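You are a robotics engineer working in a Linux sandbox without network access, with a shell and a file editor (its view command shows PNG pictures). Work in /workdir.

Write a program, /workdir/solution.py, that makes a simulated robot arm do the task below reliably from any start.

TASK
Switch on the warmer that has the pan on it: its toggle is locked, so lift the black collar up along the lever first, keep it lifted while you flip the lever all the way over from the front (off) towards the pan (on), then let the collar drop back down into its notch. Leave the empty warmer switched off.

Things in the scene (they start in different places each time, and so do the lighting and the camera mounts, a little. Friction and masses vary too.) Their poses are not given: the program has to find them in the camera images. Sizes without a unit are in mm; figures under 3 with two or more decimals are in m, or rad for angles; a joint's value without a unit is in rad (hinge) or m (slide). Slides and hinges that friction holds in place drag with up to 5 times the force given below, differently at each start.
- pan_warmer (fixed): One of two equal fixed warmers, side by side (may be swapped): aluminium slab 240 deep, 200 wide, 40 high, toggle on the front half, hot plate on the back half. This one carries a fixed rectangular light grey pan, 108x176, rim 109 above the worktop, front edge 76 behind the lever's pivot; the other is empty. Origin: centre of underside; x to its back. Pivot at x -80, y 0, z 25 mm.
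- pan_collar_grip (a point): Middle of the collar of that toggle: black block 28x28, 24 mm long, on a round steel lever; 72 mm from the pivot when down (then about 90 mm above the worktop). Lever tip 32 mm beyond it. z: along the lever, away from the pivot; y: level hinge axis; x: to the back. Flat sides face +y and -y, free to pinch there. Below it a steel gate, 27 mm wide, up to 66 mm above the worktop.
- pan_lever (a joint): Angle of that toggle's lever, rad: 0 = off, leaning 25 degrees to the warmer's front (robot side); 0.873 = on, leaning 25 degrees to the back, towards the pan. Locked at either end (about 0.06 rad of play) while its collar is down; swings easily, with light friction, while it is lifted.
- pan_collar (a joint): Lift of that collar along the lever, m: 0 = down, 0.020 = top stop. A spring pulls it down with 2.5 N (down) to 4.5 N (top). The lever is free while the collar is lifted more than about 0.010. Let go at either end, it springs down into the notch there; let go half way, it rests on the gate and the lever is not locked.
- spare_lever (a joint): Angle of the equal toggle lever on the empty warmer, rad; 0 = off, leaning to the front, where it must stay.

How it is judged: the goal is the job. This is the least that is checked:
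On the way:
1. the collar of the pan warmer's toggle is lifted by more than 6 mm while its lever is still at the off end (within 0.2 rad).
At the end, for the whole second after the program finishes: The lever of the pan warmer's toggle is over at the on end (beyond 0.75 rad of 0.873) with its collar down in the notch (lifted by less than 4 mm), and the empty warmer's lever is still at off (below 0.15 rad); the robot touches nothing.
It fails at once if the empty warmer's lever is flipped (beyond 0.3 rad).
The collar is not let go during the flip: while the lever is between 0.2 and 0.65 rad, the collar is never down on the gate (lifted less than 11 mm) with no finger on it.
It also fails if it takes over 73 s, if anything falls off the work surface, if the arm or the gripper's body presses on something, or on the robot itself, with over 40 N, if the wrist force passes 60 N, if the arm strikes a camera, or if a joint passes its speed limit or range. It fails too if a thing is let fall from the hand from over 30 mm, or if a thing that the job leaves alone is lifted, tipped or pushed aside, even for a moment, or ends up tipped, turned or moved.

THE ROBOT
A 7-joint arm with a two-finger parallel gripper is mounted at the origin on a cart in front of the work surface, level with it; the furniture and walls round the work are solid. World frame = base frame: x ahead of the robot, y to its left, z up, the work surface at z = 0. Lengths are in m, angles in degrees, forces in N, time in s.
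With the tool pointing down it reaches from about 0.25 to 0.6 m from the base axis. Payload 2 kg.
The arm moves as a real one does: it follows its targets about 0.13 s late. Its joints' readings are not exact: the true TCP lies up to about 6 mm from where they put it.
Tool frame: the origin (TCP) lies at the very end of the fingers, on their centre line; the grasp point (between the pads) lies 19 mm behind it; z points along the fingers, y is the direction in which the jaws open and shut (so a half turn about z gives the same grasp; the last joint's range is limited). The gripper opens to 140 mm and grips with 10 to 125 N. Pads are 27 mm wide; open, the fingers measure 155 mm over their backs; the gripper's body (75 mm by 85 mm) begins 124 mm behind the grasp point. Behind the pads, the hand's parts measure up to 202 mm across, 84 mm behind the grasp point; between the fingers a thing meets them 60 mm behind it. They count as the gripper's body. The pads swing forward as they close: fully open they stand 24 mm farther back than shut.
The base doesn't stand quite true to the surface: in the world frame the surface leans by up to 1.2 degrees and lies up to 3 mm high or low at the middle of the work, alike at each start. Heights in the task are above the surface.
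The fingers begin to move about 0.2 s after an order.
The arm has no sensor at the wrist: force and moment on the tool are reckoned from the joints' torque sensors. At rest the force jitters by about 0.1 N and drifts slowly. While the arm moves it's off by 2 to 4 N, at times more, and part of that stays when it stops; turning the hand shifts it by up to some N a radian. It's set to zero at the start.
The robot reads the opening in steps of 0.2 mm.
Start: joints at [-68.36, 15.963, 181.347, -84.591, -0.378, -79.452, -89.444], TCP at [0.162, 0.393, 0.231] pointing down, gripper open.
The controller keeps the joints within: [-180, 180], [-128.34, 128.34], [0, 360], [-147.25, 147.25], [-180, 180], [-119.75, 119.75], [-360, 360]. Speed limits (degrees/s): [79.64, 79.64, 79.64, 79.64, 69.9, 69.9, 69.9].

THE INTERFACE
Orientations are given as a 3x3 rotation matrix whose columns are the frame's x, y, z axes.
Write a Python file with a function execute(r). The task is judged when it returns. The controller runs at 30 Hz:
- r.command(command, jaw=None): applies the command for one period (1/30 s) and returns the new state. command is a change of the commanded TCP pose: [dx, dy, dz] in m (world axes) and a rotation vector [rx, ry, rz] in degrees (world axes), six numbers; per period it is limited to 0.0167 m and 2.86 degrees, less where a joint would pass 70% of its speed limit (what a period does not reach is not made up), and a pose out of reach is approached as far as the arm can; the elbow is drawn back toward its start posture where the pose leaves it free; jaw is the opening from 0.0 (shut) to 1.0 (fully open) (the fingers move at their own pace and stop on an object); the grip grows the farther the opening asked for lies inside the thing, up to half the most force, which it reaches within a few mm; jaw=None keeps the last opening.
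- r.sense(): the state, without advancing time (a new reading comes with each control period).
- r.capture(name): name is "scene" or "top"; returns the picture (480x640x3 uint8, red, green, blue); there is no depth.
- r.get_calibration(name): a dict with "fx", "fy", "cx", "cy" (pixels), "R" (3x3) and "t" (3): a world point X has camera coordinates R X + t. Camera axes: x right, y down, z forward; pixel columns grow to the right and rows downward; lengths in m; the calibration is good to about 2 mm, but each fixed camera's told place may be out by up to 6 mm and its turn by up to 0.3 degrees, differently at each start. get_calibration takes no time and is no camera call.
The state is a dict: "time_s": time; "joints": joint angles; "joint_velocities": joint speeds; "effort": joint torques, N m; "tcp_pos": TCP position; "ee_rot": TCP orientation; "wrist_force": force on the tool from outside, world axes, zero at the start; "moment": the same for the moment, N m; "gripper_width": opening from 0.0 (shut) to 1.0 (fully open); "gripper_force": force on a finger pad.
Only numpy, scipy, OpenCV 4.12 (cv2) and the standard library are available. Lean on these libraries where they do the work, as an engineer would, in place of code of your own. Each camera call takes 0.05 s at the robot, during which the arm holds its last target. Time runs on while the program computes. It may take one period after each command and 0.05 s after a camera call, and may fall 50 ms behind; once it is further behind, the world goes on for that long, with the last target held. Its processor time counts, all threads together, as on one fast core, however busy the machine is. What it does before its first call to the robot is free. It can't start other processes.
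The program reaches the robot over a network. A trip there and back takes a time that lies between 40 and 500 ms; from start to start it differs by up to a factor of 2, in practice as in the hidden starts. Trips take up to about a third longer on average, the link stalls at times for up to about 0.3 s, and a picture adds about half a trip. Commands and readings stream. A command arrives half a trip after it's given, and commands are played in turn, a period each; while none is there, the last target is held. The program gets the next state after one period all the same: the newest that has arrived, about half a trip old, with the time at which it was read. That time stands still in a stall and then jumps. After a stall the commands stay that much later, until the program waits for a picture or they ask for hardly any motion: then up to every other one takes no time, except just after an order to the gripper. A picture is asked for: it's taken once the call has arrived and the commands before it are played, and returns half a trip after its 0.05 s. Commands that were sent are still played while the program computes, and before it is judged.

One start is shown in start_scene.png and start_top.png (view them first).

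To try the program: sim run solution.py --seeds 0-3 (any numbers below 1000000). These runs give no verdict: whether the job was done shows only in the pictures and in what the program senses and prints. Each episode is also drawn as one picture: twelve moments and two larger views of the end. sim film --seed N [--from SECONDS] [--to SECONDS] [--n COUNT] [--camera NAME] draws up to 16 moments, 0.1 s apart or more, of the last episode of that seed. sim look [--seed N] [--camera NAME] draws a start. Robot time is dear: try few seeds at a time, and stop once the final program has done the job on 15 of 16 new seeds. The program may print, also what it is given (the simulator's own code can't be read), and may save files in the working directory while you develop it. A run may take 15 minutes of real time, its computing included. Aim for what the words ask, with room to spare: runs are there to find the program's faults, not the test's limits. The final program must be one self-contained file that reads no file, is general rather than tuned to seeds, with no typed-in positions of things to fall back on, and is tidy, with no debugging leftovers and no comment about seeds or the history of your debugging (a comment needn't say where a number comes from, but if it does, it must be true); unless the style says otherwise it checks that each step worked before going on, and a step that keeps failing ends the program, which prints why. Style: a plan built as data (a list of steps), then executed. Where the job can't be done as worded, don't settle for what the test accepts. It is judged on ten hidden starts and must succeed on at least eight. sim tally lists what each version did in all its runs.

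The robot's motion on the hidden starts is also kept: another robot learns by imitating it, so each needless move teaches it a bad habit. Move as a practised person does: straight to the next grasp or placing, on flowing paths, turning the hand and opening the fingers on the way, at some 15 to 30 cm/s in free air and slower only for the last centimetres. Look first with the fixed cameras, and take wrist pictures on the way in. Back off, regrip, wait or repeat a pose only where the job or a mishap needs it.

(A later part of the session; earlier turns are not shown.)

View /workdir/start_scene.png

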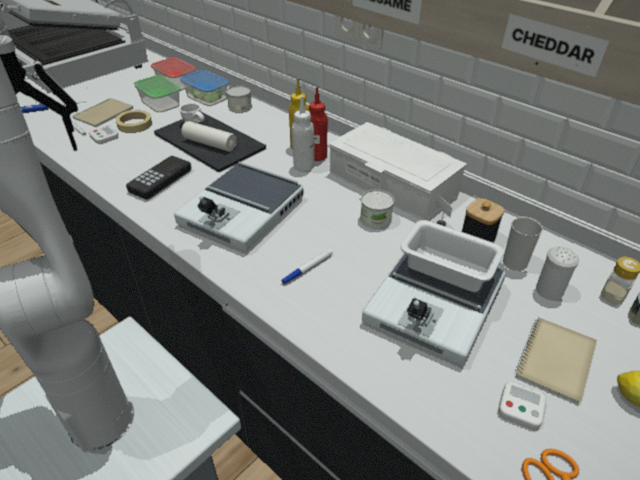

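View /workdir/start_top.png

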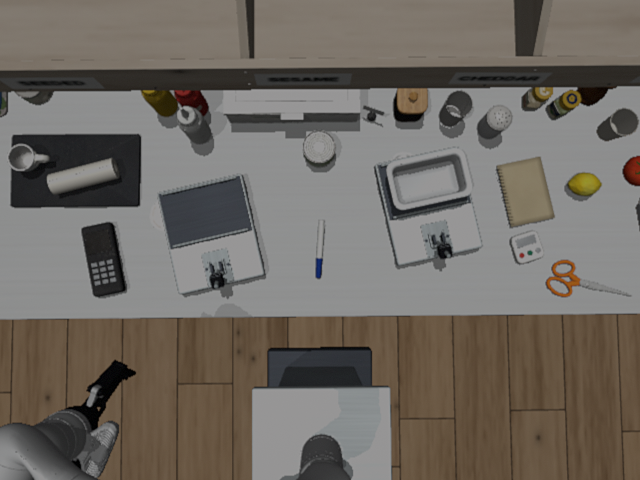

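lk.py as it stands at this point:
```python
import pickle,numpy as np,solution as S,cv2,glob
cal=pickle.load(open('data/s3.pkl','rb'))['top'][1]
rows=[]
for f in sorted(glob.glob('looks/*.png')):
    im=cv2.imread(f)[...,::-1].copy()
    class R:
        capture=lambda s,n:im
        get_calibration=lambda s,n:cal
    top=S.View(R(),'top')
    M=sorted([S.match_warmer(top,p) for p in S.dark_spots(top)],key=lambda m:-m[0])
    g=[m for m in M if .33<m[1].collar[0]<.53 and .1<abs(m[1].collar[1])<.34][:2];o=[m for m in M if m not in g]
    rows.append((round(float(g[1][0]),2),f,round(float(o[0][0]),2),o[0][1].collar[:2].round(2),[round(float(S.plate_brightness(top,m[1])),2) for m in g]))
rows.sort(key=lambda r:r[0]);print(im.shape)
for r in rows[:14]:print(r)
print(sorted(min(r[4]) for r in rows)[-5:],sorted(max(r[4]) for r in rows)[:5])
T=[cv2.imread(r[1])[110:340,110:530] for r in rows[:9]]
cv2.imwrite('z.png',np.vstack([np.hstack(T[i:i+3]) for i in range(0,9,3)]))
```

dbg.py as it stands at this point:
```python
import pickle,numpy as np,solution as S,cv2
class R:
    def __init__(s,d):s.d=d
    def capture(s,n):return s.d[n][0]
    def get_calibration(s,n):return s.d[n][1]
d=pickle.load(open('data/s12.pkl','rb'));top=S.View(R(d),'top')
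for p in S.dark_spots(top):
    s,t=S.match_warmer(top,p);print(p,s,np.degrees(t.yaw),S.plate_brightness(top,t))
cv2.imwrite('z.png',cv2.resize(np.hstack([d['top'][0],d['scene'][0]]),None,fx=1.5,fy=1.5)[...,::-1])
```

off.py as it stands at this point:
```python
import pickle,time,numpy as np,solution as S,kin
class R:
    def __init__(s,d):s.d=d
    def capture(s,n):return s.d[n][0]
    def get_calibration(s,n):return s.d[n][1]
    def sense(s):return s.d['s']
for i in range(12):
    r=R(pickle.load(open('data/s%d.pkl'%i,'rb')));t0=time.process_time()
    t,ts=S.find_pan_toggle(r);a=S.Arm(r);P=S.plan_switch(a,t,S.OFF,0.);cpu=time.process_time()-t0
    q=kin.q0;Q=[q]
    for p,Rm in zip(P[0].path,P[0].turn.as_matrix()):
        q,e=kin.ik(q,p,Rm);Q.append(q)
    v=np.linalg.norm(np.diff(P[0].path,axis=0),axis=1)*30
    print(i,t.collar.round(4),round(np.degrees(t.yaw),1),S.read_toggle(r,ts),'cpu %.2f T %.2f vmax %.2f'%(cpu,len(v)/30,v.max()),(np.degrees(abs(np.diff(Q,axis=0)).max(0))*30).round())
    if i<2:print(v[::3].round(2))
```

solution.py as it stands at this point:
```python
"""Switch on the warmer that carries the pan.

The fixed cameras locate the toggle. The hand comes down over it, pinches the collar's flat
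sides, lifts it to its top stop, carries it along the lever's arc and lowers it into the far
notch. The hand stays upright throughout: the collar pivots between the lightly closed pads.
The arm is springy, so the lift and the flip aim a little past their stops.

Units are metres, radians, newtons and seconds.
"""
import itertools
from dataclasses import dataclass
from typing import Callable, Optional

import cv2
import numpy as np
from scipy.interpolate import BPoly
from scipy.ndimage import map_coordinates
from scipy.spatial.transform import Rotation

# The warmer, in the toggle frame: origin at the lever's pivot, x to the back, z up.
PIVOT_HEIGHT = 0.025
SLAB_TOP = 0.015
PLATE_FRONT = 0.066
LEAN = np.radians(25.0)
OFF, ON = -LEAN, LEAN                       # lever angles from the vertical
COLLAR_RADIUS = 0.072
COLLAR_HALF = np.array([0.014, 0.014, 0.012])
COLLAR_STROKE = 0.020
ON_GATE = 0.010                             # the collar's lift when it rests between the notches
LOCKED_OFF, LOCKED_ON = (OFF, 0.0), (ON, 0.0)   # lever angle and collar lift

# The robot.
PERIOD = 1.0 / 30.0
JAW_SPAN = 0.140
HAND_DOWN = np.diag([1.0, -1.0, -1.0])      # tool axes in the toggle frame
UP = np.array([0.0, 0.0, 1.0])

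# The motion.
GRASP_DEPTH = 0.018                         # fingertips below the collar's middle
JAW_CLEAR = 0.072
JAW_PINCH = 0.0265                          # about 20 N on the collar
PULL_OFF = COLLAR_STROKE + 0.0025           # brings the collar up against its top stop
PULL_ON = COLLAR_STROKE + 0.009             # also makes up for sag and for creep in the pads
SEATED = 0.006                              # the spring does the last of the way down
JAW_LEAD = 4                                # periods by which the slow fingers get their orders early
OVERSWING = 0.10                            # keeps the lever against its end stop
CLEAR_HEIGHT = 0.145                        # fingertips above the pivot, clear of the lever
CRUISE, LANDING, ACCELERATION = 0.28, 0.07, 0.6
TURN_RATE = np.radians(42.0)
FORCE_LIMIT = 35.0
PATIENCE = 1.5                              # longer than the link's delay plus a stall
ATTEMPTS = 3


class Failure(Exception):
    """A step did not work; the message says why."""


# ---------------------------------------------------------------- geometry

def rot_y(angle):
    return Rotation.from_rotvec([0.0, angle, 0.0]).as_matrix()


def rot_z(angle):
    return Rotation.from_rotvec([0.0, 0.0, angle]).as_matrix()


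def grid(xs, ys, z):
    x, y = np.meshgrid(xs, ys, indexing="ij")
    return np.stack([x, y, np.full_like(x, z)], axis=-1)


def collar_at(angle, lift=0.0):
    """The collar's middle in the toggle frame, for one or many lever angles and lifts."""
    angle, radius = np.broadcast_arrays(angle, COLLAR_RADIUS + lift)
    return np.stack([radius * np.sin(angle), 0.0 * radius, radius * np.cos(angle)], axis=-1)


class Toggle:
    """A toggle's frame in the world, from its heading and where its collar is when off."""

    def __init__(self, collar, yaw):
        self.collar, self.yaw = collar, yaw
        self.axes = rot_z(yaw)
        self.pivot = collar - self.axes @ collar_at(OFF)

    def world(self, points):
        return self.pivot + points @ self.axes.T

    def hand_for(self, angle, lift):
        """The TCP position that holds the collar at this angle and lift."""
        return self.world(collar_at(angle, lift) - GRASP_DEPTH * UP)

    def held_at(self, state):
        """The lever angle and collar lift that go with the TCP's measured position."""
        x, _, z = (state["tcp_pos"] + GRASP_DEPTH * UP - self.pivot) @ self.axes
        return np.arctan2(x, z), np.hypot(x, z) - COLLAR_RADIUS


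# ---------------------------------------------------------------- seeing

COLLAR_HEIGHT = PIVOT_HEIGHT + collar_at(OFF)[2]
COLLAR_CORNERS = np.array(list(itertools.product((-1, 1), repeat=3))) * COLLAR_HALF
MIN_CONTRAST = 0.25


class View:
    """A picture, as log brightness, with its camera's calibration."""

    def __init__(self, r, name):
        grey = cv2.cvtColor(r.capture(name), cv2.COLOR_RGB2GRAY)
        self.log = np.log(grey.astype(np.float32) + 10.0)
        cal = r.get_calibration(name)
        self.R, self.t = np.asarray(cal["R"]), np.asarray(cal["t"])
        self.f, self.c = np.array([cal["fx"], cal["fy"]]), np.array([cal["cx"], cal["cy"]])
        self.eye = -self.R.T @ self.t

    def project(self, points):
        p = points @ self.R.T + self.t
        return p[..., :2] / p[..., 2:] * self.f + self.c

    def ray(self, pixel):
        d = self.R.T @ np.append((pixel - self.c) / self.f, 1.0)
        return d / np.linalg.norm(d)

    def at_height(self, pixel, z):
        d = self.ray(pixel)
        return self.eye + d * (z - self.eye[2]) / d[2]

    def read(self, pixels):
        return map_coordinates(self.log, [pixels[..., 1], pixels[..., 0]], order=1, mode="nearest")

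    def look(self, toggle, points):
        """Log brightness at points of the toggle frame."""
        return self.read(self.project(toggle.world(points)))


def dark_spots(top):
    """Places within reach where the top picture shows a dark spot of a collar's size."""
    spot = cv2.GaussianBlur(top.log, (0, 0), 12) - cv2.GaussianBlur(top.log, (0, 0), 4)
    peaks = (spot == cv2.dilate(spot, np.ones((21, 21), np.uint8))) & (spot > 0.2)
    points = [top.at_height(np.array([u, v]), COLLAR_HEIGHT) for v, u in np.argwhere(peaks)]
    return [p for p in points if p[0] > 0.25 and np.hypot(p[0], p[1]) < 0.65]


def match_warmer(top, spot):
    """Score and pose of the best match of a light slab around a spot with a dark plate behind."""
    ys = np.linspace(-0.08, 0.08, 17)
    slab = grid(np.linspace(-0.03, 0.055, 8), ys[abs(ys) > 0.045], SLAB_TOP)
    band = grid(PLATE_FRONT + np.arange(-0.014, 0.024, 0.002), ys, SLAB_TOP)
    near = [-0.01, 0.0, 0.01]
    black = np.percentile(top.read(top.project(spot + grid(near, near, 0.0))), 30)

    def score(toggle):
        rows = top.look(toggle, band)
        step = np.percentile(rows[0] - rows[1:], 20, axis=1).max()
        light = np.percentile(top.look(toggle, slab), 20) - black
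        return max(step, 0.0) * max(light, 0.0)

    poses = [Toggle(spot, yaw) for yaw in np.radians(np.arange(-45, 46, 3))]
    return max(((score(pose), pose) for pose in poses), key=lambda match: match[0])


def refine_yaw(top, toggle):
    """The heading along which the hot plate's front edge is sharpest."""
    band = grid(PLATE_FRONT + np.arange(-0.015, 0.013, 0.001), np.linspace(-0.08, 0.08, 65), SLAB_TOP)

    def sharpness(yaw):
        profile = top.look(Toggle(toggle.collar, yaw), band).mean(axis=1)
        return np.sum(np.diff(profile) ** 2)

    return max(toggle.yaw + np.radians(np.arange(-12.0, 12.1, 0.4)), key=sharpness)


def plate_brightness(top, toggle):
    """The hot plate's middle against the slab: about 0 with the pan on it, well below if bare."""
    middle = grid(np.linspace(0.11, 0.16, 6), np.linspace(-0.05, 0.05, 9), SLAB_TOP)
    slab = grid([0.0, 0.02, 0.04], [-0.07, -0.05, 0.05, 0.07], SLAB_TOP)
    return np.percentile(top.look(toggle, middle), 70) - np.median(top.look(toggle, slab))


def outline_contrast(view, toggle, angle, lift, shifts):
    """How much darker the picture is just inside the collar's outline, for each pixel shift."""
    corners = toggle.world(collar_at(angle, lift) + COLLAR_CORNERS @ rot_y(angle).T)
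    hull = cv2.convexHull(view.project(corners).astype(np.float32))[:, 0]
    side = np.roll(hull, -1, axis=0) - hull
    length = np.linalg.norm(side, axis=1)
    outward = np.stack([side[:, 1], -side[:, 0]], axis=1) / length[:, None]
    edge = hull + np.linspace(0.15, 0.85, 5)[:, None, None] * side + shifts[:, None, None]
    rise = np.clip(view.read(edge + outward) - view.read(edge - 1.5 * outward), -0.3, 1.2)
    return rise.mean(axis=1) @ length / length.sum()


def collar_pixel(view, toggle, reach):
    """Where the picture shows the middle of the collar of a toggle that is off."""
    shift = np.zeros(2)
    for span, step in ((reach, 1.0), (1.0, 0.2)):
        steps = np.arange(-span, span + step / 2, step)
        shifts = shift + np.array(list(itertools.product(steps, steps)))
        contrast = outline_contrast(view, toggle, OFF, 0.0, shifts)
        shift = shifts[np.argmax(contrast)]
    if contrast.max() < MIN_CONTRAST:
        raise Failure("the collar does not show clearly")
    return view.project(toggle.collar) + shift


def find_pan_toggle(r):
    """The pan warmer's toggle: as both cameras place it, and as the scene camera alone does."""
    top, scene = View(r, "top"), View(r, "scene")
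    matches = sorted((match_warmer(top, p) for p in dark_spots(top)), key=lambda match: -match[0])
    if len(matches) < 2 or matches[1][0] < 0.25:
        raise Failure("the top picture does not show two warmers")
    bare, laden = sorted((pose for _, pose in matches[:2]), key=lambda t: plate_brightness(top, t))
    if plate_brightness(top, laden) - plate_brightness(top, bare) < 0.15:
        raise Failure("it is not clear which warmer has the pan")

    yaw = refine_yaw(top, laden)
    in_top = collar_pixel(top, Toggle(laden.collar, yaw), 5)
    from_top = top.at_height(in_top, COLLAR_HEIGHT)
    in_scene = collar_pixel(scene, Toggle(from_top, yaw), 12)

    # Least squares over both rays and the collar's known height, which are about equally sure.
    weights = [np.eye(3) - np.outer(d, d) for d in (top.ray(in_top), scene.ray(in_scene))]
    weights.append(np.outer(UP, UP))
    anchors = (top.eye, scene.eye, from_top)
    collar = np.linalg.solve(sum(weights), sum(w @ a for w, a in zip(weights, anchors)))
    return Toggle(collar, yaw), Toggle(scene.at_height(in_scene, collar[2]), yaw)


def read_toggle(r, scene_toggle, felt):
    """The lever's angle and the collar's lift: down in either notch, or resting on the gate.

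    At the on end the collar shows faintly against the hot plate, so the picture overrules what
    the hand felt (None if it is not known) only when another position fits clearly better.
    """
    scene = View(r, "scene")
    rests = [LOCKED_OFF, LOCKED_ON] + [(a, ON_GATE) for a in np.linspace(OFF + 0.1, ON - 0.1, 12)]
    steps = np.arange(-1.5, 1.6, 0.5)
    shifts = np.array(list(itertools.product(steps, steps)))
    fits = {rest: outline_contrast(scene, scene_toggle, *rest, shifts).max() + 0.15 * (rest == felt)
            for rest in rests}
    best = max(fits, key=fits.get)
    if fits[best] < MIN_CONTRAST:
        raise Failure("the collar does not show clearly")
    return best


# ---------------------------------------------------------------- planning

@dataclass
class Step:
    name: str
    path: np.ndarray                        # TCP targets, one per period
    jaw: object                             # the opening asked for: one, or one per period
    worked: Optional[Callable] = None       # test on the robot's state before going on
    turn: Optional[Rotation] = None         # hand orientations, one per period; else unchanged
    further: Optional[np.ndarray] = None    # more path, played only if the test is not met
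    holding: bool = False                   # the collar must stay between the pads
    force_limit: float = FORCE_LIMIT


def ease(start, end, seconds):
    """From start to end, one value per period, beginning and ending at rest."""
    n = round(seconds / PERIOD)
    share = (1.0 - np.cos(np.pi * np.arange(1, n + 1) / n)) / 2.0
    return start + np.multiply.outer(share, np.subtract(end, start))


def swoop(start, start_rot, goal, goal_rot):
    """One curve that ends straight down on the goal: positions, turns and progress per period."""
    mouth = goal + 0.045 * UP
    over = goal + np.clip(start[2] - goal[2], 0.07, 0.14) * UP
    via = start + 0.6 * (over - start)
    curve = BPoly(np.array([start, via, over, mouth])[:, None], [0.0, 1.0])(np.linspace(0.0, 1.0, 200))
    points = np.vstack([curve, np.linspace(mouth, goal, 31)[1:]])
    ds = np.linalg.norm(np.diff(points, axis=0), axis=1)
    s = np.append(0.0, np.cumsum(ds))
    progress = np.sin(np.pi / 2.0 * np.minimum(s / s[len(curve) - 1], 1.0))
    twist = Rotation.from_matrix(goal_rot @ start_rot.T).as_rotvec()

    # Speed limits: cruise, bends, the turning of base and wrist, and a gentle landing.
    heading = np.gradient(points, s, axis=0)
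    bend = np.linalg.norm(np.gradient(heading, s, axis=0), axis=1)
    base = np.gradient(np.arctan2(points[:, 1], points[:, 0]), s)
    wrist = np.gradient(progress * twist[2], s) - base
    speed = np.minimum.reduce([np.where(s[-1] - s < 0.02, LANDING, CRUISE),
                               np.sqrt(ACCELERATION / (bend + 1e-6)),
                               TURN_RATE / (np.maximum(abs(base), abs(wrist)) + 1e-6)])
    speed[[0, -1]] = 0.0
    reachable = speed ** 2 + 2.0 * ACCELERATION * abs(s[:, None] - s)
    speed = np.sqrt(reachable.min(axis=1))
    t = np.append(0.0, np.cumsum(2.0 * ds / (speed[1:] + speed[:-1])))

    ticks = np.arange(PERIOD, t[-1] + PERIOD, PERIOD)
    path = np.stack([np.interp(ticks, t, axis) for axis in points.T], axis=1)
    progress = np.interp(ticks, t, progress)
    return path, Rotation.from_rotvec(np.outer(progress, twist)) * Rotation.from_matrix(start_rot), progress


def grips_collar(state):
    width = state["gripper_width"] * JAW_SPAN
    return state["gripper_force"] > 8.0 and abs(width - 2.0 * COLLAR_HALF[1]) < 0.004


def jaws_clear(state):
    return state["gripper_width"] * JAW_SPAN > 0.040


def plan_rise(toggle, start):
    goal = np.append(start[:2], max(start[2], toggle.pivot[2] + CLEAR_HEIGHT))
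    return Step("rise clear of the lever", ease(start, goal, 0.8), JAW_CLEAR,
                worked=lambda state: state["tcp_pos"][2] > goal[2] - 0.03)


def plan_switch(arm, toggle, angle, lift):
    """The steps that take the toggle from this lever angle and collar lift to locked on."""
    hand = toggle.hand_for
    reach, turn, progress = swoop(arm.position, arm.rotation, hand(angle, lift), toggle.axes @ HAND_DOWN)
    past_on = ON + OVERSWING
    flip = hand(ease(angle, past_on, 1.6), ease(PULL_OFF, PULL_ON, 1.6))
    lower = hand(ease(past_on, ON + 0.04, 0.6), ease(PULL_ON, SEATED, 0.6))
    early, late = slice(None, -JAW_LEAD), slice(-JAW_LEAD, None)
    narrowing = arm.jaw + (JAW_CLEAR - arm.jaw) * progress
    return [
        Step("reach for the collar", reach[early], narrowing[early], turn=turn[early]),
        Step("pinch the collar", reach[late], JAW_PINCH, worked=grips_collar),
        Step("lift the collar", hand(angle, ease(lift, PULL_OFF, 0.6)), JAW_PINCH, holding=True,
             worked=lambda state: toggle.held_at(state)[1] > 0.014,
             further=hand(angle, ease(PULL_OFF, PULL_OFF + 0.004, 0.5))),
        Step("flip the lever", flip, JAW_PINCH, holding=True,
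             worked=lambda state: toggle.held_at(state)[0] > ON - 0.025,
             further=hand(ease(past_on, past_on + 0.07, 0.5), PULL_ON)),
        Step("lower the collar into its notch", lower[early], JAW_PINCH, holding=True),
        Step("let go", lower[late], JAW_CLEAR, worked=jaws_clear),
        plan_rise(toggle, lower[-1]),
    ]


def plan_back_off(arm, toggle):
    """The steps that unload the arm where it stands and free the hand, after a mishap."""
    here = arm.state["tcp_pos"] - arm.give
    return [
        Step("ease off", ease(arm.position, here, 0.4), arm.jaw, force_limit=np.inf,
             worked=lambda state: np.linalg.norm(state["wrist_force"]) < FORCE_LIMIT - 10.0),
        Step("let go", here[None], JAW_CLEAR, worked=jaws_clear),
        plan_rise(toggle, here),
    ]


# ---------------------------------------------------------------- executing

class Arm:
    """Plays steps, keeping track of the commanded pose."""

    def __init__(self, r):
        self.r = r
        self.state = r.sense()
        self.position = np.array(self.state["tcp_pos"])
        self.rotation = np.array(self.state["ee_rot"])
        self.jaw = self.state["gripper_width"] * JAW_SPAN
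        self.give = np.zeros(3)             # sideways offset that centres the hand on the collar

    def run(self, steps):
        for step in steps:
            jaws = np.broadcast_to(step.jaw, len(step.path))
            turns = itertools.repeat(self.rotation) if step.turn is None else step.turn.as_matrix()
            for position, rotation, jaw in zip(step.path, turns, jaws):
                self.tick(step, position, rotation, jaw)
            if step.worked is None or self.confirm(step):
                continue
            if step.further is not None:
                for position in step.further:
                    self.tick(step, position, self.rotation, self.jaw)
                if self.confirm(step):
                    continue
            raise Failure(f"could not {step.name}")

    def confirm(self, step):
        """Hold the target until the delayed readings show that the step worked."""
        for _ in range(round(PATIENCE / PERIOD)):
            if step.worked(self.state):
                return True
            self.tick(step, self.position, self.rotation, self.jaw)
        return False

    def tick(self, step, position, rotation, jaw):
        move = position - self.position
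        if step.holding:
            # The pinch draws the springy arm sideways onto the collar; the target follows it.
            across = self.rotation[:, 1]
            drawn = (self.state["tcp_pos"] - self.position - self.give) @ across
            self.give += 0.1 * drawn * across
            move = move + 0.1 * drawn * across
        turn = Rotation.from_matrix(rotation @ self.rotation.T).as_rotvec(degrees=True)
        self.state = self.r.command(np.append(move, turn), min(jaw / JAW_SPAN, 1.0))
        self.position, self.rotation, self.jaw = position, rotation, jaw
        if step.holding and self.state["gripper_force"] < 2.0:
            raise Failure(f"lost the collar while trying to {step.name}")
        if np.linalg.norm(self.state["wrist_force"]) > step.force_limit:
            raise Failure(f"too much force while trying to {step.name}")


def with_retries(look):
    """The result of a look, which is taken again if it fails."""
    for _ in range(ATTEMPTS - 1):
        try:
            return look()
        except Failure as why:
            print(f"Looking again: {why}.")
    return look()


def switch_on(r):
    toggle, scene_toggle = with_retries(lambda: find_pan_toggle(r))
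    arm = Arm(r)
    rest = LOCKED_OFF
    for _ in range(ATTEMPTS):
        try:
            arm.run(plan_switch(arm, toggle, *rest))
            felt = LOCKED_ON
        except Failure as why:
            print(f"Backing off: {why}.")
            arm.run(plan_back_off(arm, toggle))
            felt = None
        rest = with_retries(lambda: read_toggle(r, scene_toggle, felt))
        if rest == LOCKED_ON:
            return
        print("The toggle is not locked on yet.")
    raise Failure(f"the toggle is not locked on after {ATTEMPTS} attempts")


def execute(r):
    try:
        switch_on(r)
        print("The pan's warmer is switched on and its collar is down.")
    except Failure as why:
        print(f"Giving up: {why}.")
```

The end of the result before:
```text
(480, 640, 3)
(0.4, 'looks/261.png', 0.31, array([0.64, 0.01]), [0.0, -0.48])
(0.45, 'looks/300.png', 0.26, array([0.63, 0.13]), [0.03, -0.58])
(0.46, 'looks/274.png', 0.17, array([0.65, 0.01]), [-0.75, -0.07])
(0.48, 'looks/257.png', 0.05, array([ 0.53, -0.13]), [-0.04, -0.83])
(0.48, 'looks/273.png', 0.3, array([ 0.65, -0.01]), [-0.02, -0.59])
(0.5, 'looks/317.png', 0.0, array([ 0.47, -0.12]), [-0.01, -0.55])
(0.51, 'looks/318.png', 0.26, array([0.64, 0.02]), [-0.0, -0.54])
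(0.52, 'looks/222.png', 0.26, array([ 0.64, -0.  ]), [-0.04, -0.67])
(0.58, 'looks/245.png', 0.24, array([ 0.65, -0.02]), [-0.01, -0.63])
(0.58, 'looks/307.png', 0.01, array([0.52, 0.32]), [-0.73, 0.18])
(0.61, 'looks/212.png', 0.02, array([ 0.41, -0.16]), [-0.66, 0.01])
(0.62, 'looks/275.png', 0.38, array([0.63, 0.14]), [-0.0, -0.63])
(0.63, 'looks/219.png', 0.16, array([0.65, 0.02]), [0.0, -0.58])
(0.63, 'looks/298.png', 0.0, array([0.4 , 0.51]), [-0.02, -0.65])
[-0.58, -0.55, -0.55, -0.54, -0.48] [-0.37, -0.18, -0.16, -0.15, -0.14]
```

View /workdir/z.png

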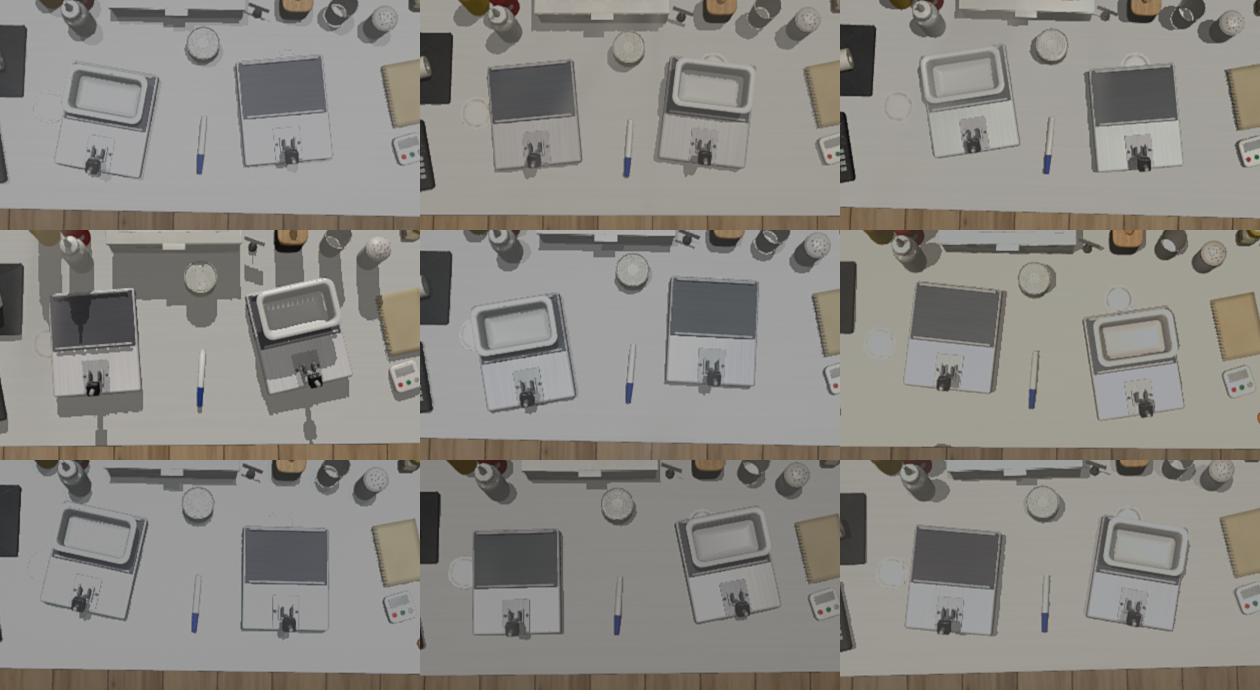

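```bash
cd /workdir; python3 - <<'E'
s=open('solution.py').read()
def rep(a,b):
    global s
    assert s.count(a)==1,a
    s=s.replace(a,b)
rep('(spot > 0.2)','(spot > 0.12)')
rep('p[0] > 0.25 and np.hypot(p[0], p[1]) < 0.65]','p[0] > 0.0 and REACH[0] < np.hypot(p[0], p[1]) < REACH[1]]')
rep('''JAW_SPAN = 0.140
''','''REACH = (0.25, 0.60)
JAW_SPAN = 0.140
''')
rep('MIN_CONTRAST = 0.25','MIN_CONTRAST = 0.15')
rep('''    middle = grid(np.linspace(0.11, 0.16, 6), np.linspace(-0.05, 0.05, 9), SLAB_TOP)''','''    plate = grid(np.linspace(0.085, 0.175, 19), np.linspace(-0.075, 0.075, 25), SLAB_TOP)''')
rep('top.look(toggle, middle), 70)','top.look(toggle, plate), 85)')
rep('''"""The hot plate's middle against the slab: about 0 with the pan on it, well below if bare."""''','''"""The hot plate's lightest parts against the slab: about 0 with the pan, well below if bare."""''')
rep('''"""Where the picture shows the middle of the collar of a toggle that is off."""''','''"""Where the picture shows the middle of the collar of a toggle that is off, and how clearly."""''')
rep('''    if contrast.max() < MIN_CONTRAST:
        raise Failure("the collar does not show clearly")
    return view.project(toggle.collar) + shift
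''','''    return view.project(toggle.collar) + shift, contrast.max()


def find_warmers(top, scene):
    """Rough poses of both warmers: the best matches from above whose collar the scene camera sees."""
    matches = [match_warmer(top, spot) for spot in dark_spots(top)]
    matches = [(score * collar_pixel(scene, pose, 12)[1], pose) for score, pose in matches if score > 0.1]
    if len(matches) < 2:
        raise Failure("the pictures do not show two warmers")
    return [pose for _, pose in sorted(matches, key=lambda match: -match[0])[:2]]
''')
a=s.index('    matches = sorted((match_warmer');b=s.index('    if plate_brightness(top, laden)')
s=s[:a]+'    bare, laden = sorted(find_warmers(top, scene), key=lambda pose: plate_brightness(top, pose))\n'+s[b:]
rep('in_top = collar','in_top, top_contrast = collar')
rep('''    in_scene = collar_pixel(scene, Toggle(from_top, yaw), 12)
''','''    in_scene, scene_contrast = collar_pixel(scene, Toggle(from_top, yaw), 12)
    if min(top_contrast, scene_contrast) < MIN_CONTRAST:
        raise Failure("the collar does not show clearly")
''')
rep('''    if fits[best] < MIN_CONTRAST:''','''    if fits[best] < MIN_CONTRAST + 0.1:''')
open('solution.py','w').write(s)
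E
cat > lk.py <<'E'
import pickle,numpy as np,solution as S,cv2,glob
cal=pickle.load(open('data/s3.pkl','rb'))['top'][1]
rows=[];T=[]
for f in sorted(glob.glob('looks/*.png'))+['s12']:
    im=cv2.imread(f)[...,::-1].copy() if f!='s12' else pickle.load(open('data/s12.pkl','rb'))['top'][0]
    class R:
        capture=lambda s,n:im
        get_calibration=lambda s,n:cal
    top=S.View(R(),'top')
    M=sorted([S.match_warmer(top,p) for p in S.dark_spots(top)],key=lambda m:-m[0])
    b=sorted(S.plate_brightness(top,m[1]) for m in M[:2]);q=[];dy=[]
    for _,m in M[:2]:
        y=S.refine_yaw(top,m);t=S.Toggle(m.collar,y);u,c=S.collar_pixel(top,t,5);q.append(c);dy.append(abs(np.degrees(y-m.yaw)))
        k=3;w=cv2.warpAffine(im,np.array([[k,0,150-k*u[0]],[0,k,230-k*u[1]]]),(300,280),flags=cv2.INTER_CUBIC);t=S.Toggle(top.at_height(u,S.COLLAR_HEIGHT),y)
        px=lambda P:((top.project(t.world(P))-u)*k+[150,230]).astype('i4')
        cv2.polylines(w,[cv2.convexHull(px(S.collar_at(S.OFF)+S.COLLAR_CORNERS@S.rot_y(S.OFF).T)),px(np.array([[.06,-.1,.015],[.06,.1,.015]]))],True,(255,0,0));T.append((c,dy[-1],w))
    rows.append((f,M[1][0],M[2][0] if len(M)>2 else 0,b[1]-b[0],min(q),max(dy),max(np.hypot(*m[1].collar[:2]) for m in M[:2])))
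for k,sg,n in((1,1,'second'),(2,-1,'rival'),(3,1,'pan gap'),(4,1,'contrast'),(5,-1,'dyaw'),(6,-1,'radius')):print(n,[(r[0][-7:-4],round(float(r[k]),2)) for r in sorted(rows,key=lambda r:sg*r[k])[:5]])
T=[t[2] for t in sorted(T,key=lambda t:t[0])[:8]+sorted(T,key=lambda t:-t[1])[:4]]
cv2.imwrite('z.png',np.vstack([np.hstack(T[i:i+4]) for i in range(0,12,4)])[...,::-1])
E
python3 lk.py; sed -i 's/range(12)/range(13)/; s/S.read_toggle(r,ts)/S.read_toggle(r,ts,S.LOCKED_ON)==S.LOCKED_OFF/' off.py; python3 off.py | grep cpu
```

View /workdir/z.png

```text
second [('261', 0.4), ('', 0.42), ('300', 0.45), ('274', 0.46), ('273', 0.48)]
rival [('297', 0.38), ('303', 0.35), ('243', 0.29), ('305', 0.29), ('241', 0.29)]
pan gap [('261', 0.47), ('318', 0.53), ('317', 0.54), ('293', 0.55), ('236', 0.56)]
contrast [('', 0.36), ('300', 0.41), ('222', 0.42), ('220', 0.46), ('261', 0.48)]
dyaw [('270', 7.2), ('305', 7.2), ('273', 6.8), ('281', 5.6), ('239', 5.2)]
radius [('249', 0.54), ('318', 0.53), ('280', 0.52), ('208', 0.52), ('256', 0.52)]
0 [0.4428 0.219  0.09  ] -13.8 True cpu 0.14 T 2.10 vmax 0.28 [37. 20.  1. 20.  0. 33. 42.]
1 [ 0.413  -0.2399  0.0902] 12.8 True cpu 0.14 T 3.50 vmax 0.28 [42. 30.  0. 30.  1. 29. 25.]
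2 [0.4128 0.2204 0.0893] -12.0 True cpu 0.15 T 2.03 vmax 0.28 [38. 17.  1. 21.  0. 35. 42.]
3 [ 0.3967 -0.2244  0.0914] 2.6 True cpu 0.14 T 3.43 vmax 0.28 [43. 29.  0. 30.  1. 29. 22.]
4 [0.4545 0.2374 0.0889] -12.4 True cpu 0.14 T 2.10 vmax 0.28 [36. 21.  1. 20.  0. 32. 42.]
5 [ 0.3968 -0.2096  0.0912] -6.4 True cpu 0.14 T 3.37 vmax 0.28 [42. 29.  0. 30.  1. 30. 20.]
6 [0.428  0.2037 0.091 ] -3.4 True cpu 0.14 T 2.03 vmax 0.28 [39. 18.  1. 20.  0. 34. 41.]
7 [ 0.4139 -0.161   0.0886] -7.8 True cpu 0.14 T 3.17 vmax 0.28 [42. 27.  1. 28.  1. 30. 17.]
8 [0.4169 0.2401 0.0897] 8.2 True cpu 0.15 T 1.93 vmax 0.28 [38. 18.  0. 21.  0. 35. 33.]
9 [ 0.4454 -0.1828  0.0898] 7.8 True cpu 0.16 T 3.27 vmax 0.28 [42. 28.  0. 27.  1. 29. 21.]
10 [0.4624 0.207  0.0911] -10.0 True cpu 0.11 T 2.13 vmax 0.28 [38. 21.  1. 20.  0. 32. 42.]
11 [0.3948 0.2366 0.0894] -13.2 True cpu 0.17 T 2.03 vmax 0.28 [37. 16.  1. 22.  0. 36. 42.]
12 [ 0.3915 -0.2683  0.0913] 9.0 True cpu 0.14 T 3.60 vmax 0.28 [43. 30.  0. 31.  1. 28. 25.]
```

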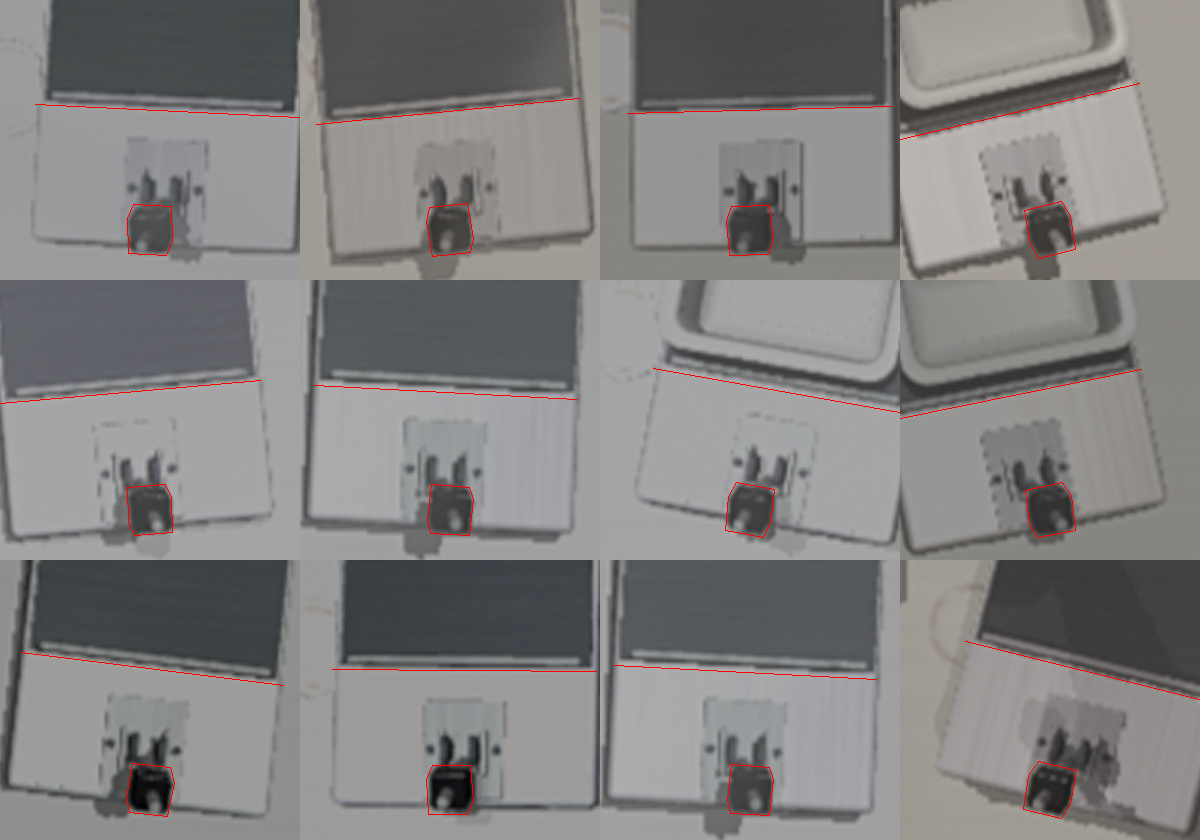

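```bash
cd /workdir; for s in 115 257 297; do sim run solution.py --seeds $s | grep -v printed; done; sim run solution.py --seeds 400-407 | grep -v -e printed -e drawn
```

```text
seed 115: ran (12.71 s, 0.17 s of it while the program computed)
  peaks (forces smoothed over 0.04 s; joint_speed as a share of its limit): {'wrist_N': 13.06, 'joint_speed': 0.55}
    The pan's warmer is switched on and its collar is down.
seed 115 drawn, picture: /workdir/pics/film_41_115.png
1 run
seed 257: ran (13.67 s, 0.15 s of it while the program computed)
  peaks (forces smoothed over 0.04 s; joint_speed as a share of its limit): {'wrist_N': 13.39, 'joint_speed': 0.5}
    The pan's warmer is switched on and its collar is down.
seed 257 drawn, picture: /workdir/pics/film_42_257.png
1 run
seed 297: ran (12.67 s, 0.17 s of it while the program computed)
  peaks (forces smoothed over 0.04 s; joint_speed as a share of its limit): {'wrist_N': 16.73, 'joint_speed': 0.52}
    The pan's warmer is switched on and its collar is down.
seed 297 drawn, picture: /workdir/pics/film_43_297.png
1 run
seed 400: ran (12.17 s, 0.17 s of it while the program computed)
  peaks (forces smoothed over 0.04 s; joint_speed as a share of its limit): {'wrist_N': 14.64, 'joint_speed': 0.51}
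    The pan's warmer is switched on and its collar is down.
seed 401: ran (10.51 s, 0.12 s of it while the program computed)
  peaks (forces smoothed over 0.04 s; joint_speed as a share of its limit): {'wrist_N': 15.08, 'joint_speed': 0.41}
    The pan's warmer is switched on and its collar is down.
seed 402: ran (11.97 s, 0.14 s of it while the program computed)
  peaks (forces smoothed over 0.04 s; joint_speed as a share of its limit): {'wrist_N': 18.37, 'joint_speed': 0.5}
    The pan's warmer is switched on and its collar is down.
seed 403: ran (13.59 s, 0.18 s of it while the program computed)
  peaks (forces smoothed over 0.04 s; joint_speed as a share of its limit): {'wrist_N': 13.5, 'joint_speed': 0.5}
    The pan's warmer is switched on and its collar is down.
seed 404: ran (11.26 s, 0.15 s of it while the program computed)
  peaks (forces smoothed over 0.04 s; joint_speed as a share of its limit): {'wrist_N': 12.18, 'joint_speed': 0.46}
    The pan's warmer is switched on and its collar is down.
seed 405: ran (13.6 s, 0.17 s of it while the program computed)
  peaks (forces smoothed over 0.04 s; joint_speed as a share of its limit): {'wrist_N': 13.17, 'joint_speed': 0.51}
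    The pan's warmer is switched on and its collar is down.
seed 406: ran (11.05 s, 0.17 s of it while the program computed)
  peaks (forces smoothed over 0.04 s; joint_speed as a share of its limit): {'wrist_N': 13.17, 'joint_speed': 0.47}
    The pan's warmer is switched on and its collar is down.
seed 407: ran (12.45 s, 0.16 s of it while the program computed)
  peaks (forces smoothed over 0.04 s; joint_speed as a share of its limit): {'wrist_N': 13.17, 'joint_speed': 0.47}
    The pan's warmer is switched on and its collar is down.
8 run
```

```bash
cd /workdir; sim run solution.py --seeds 408-415 | grep -v -e printed -e drawn; python3 - <<'E'
import cv2,glob,numpy as np
T=[]
for s in range(400,416):
    im=cv2.imread(glob.glob('/workdir/pics/film_*_%d.png'%s)[0])[675:,600:]
    w=cv2.resize(im[135:355,160:470],None,fx=2,fy=2,interpolation=cv2.INTER_CUBIC);cv2.putText(w,str(s),(5,430),0,1,(0,255,255),2);T.append(w)
for k in range(2):cv2.imwrite('/workdir/end%d.png'%k,np.vstack([np.hstack(T[i:i+2]) for i in range(8*k,8*k+8,2)]))
E
sim tally | tail -2
```

View /workdir/end0.png

View /workdir/end1.png

```text
seed 408: ran (10.35 s, 0.14 s of it while the program computed)
  peaks (forces smoothed over 0.04 s; joint_speed as a share of its limit): {'wrist_N': 13.03, 'joint_speed': 0.53}
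    The pan's warmer is switched on and its collar is down.
seed 409: ran (11.08 s, 0.17 s of it while the program computed)
  peaks (forces smoothed over 0.04 s; joint_speed as a share of its limit): {'wrist_N': 15.12, 'joint_speed': 0.46}
    The pan's warmer is switched on and its collar is down.
seed 410: ran (10.95 s, 0.17 s of it while the program computed)
  peaks (forces smoothed over 0.04 s; joint_speed as a share of its limit): {'wrist_N': 11.97, 'joint_speed': 0.51}
    The pan's warmer is switched on and its collar is down.
seed 411: ran (12.05 s, 0.17 s of it while the program computed)
  peaks (forces smoothed over 0.04 s; joint_speed as a share of its limit): {'wrist_N': 15.95, 'joint_speed': 0.5}
    The pan's warmer is switched on and its collar is down.
seed 412: ran (12.23 s, 0.17 s of it while the program computed)
  peaks (forces smoothed over 0.04 s; joint_speed as a share of its limit): {'wrist_N': 11.49, 'joint_speed': 0.52}
    The pan's warmer is switched on and its collar is down.
seed 413: ran (9.87 s, 0.17 s of it while the program computed)
  peaks (forces smoothed over 0.04 s; joint_speed as a share of its limit): {'wrist_N': 14.05, 'joint_speed': 0.53}
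    The pan's warmer is switched on and its collar is down.
seed 414: ran (11.51 s, 0.17 s of it while the program computed)
  peaks (forces smoothed over 0.04 s; joint_speed as a share of its limit): {'wrist_N': 10.72, 'joint_speed': 0.45}
    The pan's warmer is switched on and its collar is down.
seed 415: ran (11.47 s, 0.15 s of it while the program computed)
  peaks (forces smoothed over 0.04 s; joint_speed as a share of its limit): {'wrist_N': 12.13, 'joint_speed': 0.43}
    The pan's warmer is switched on and its collar is down.
8 run
version 8, solution.py: 16 runs, on seeds 100-115; peak wrist force 19 N, highest fall 0 mm
version 9, solution.py as it stands: 19 runs, on seeds 115,257,297,400-415; peak wrist force 18 N, highest fall 0 mm
```

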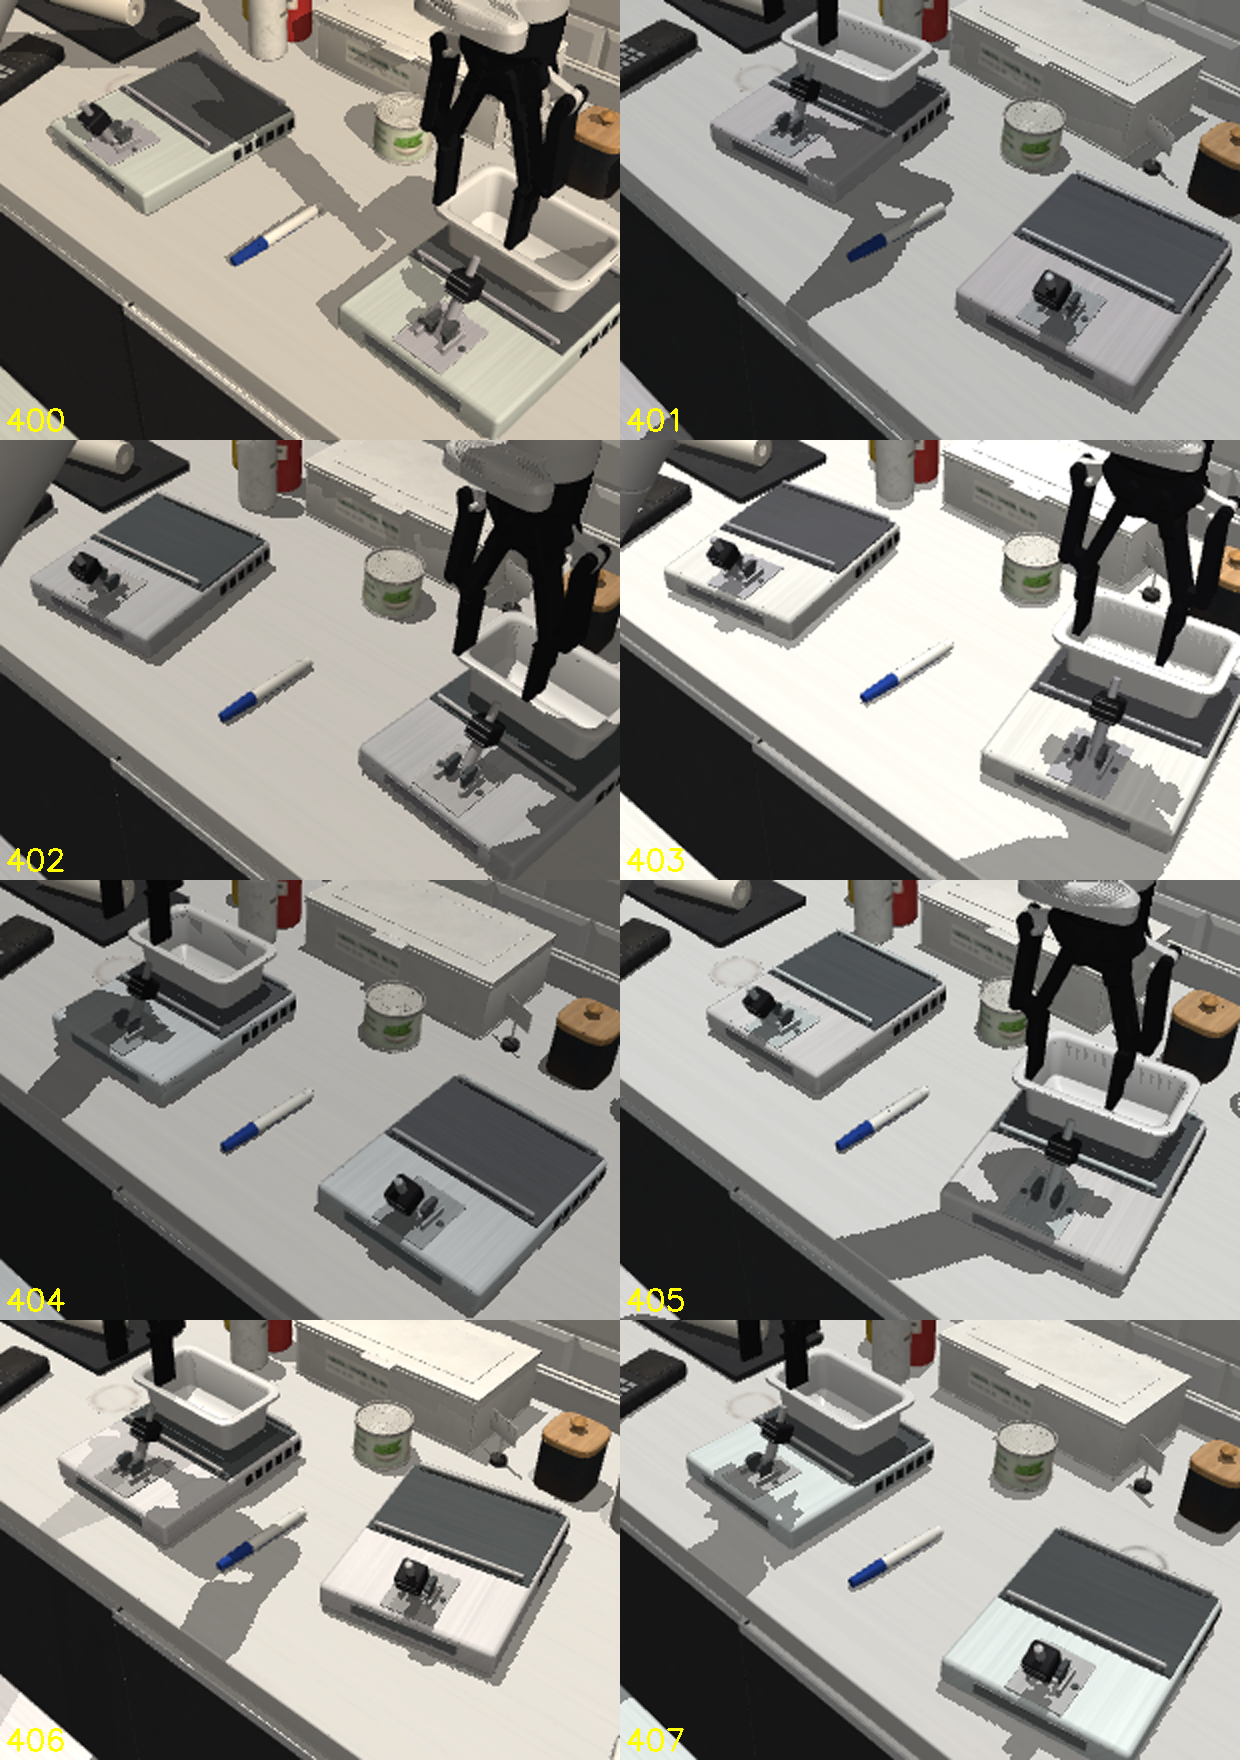

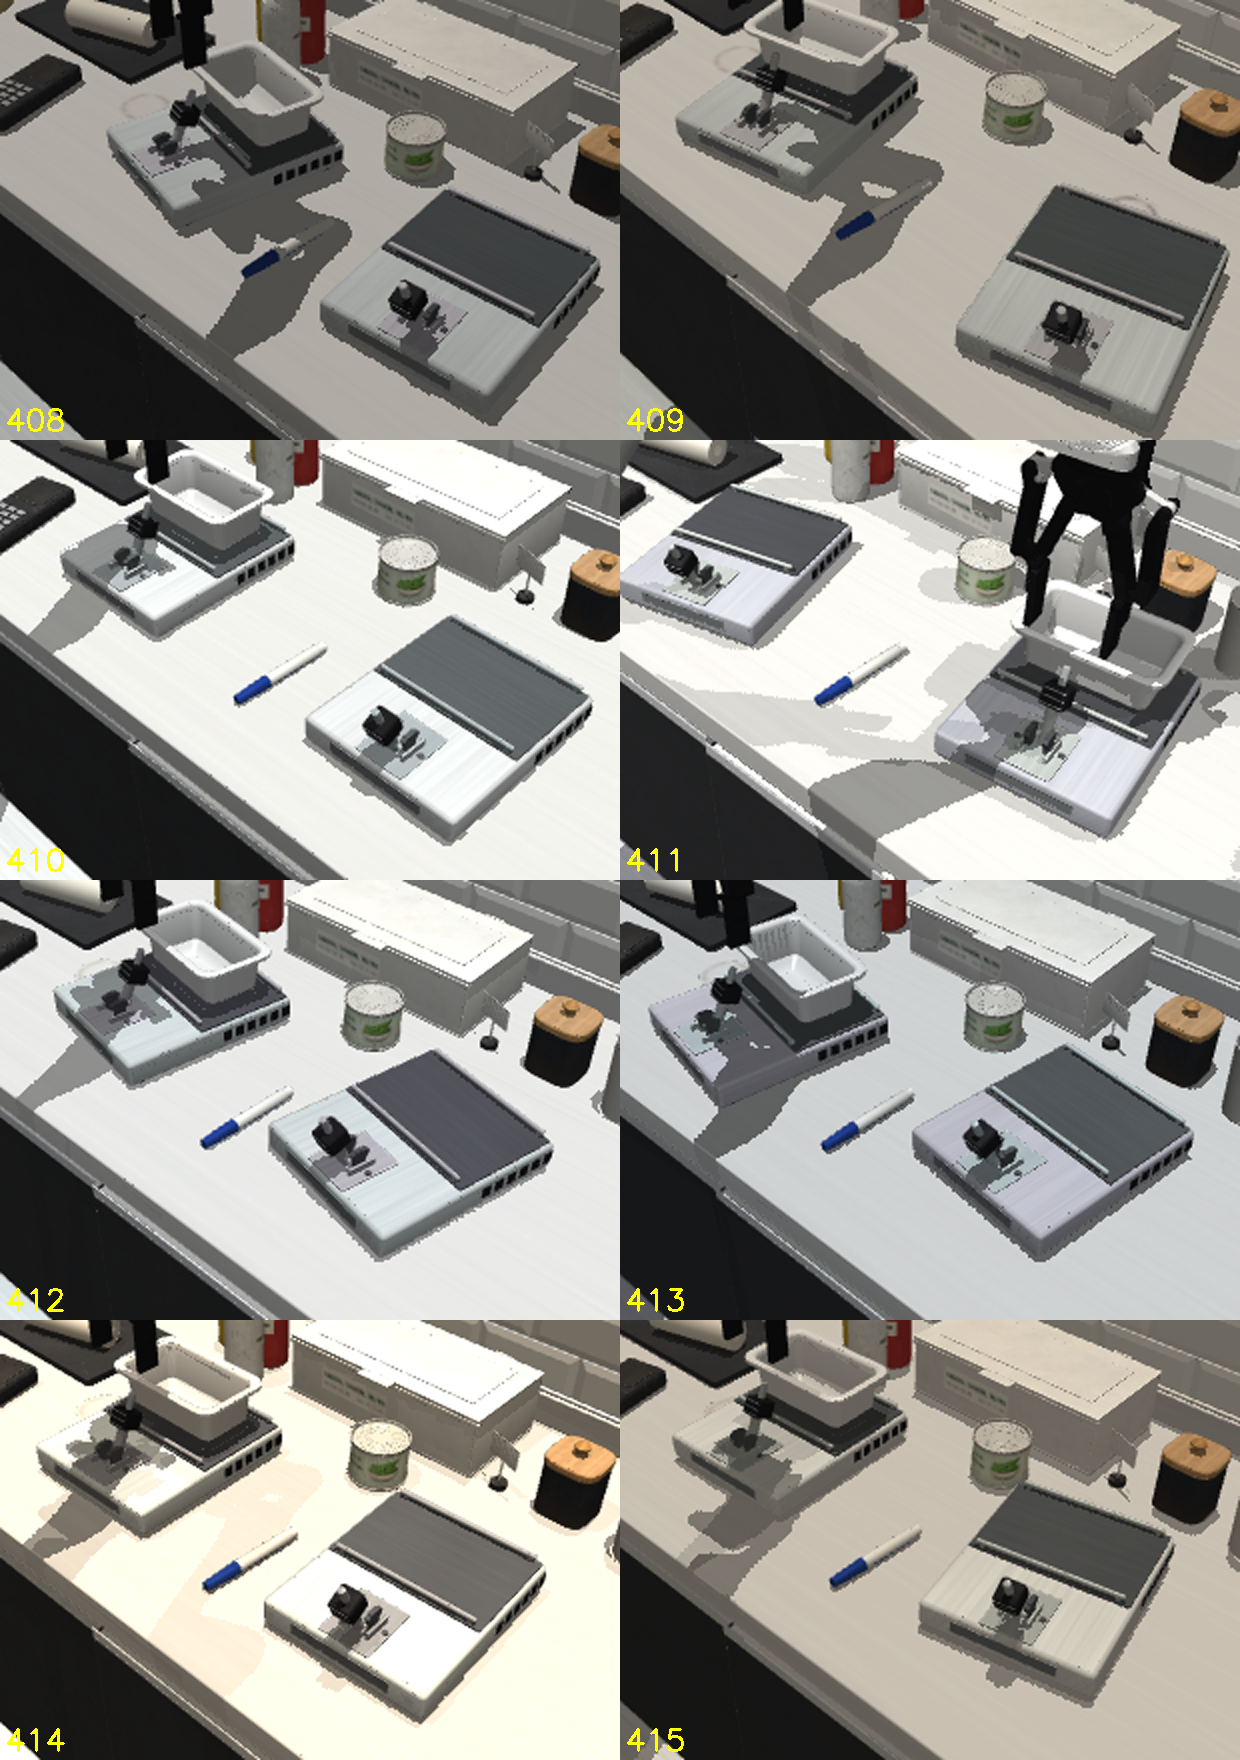

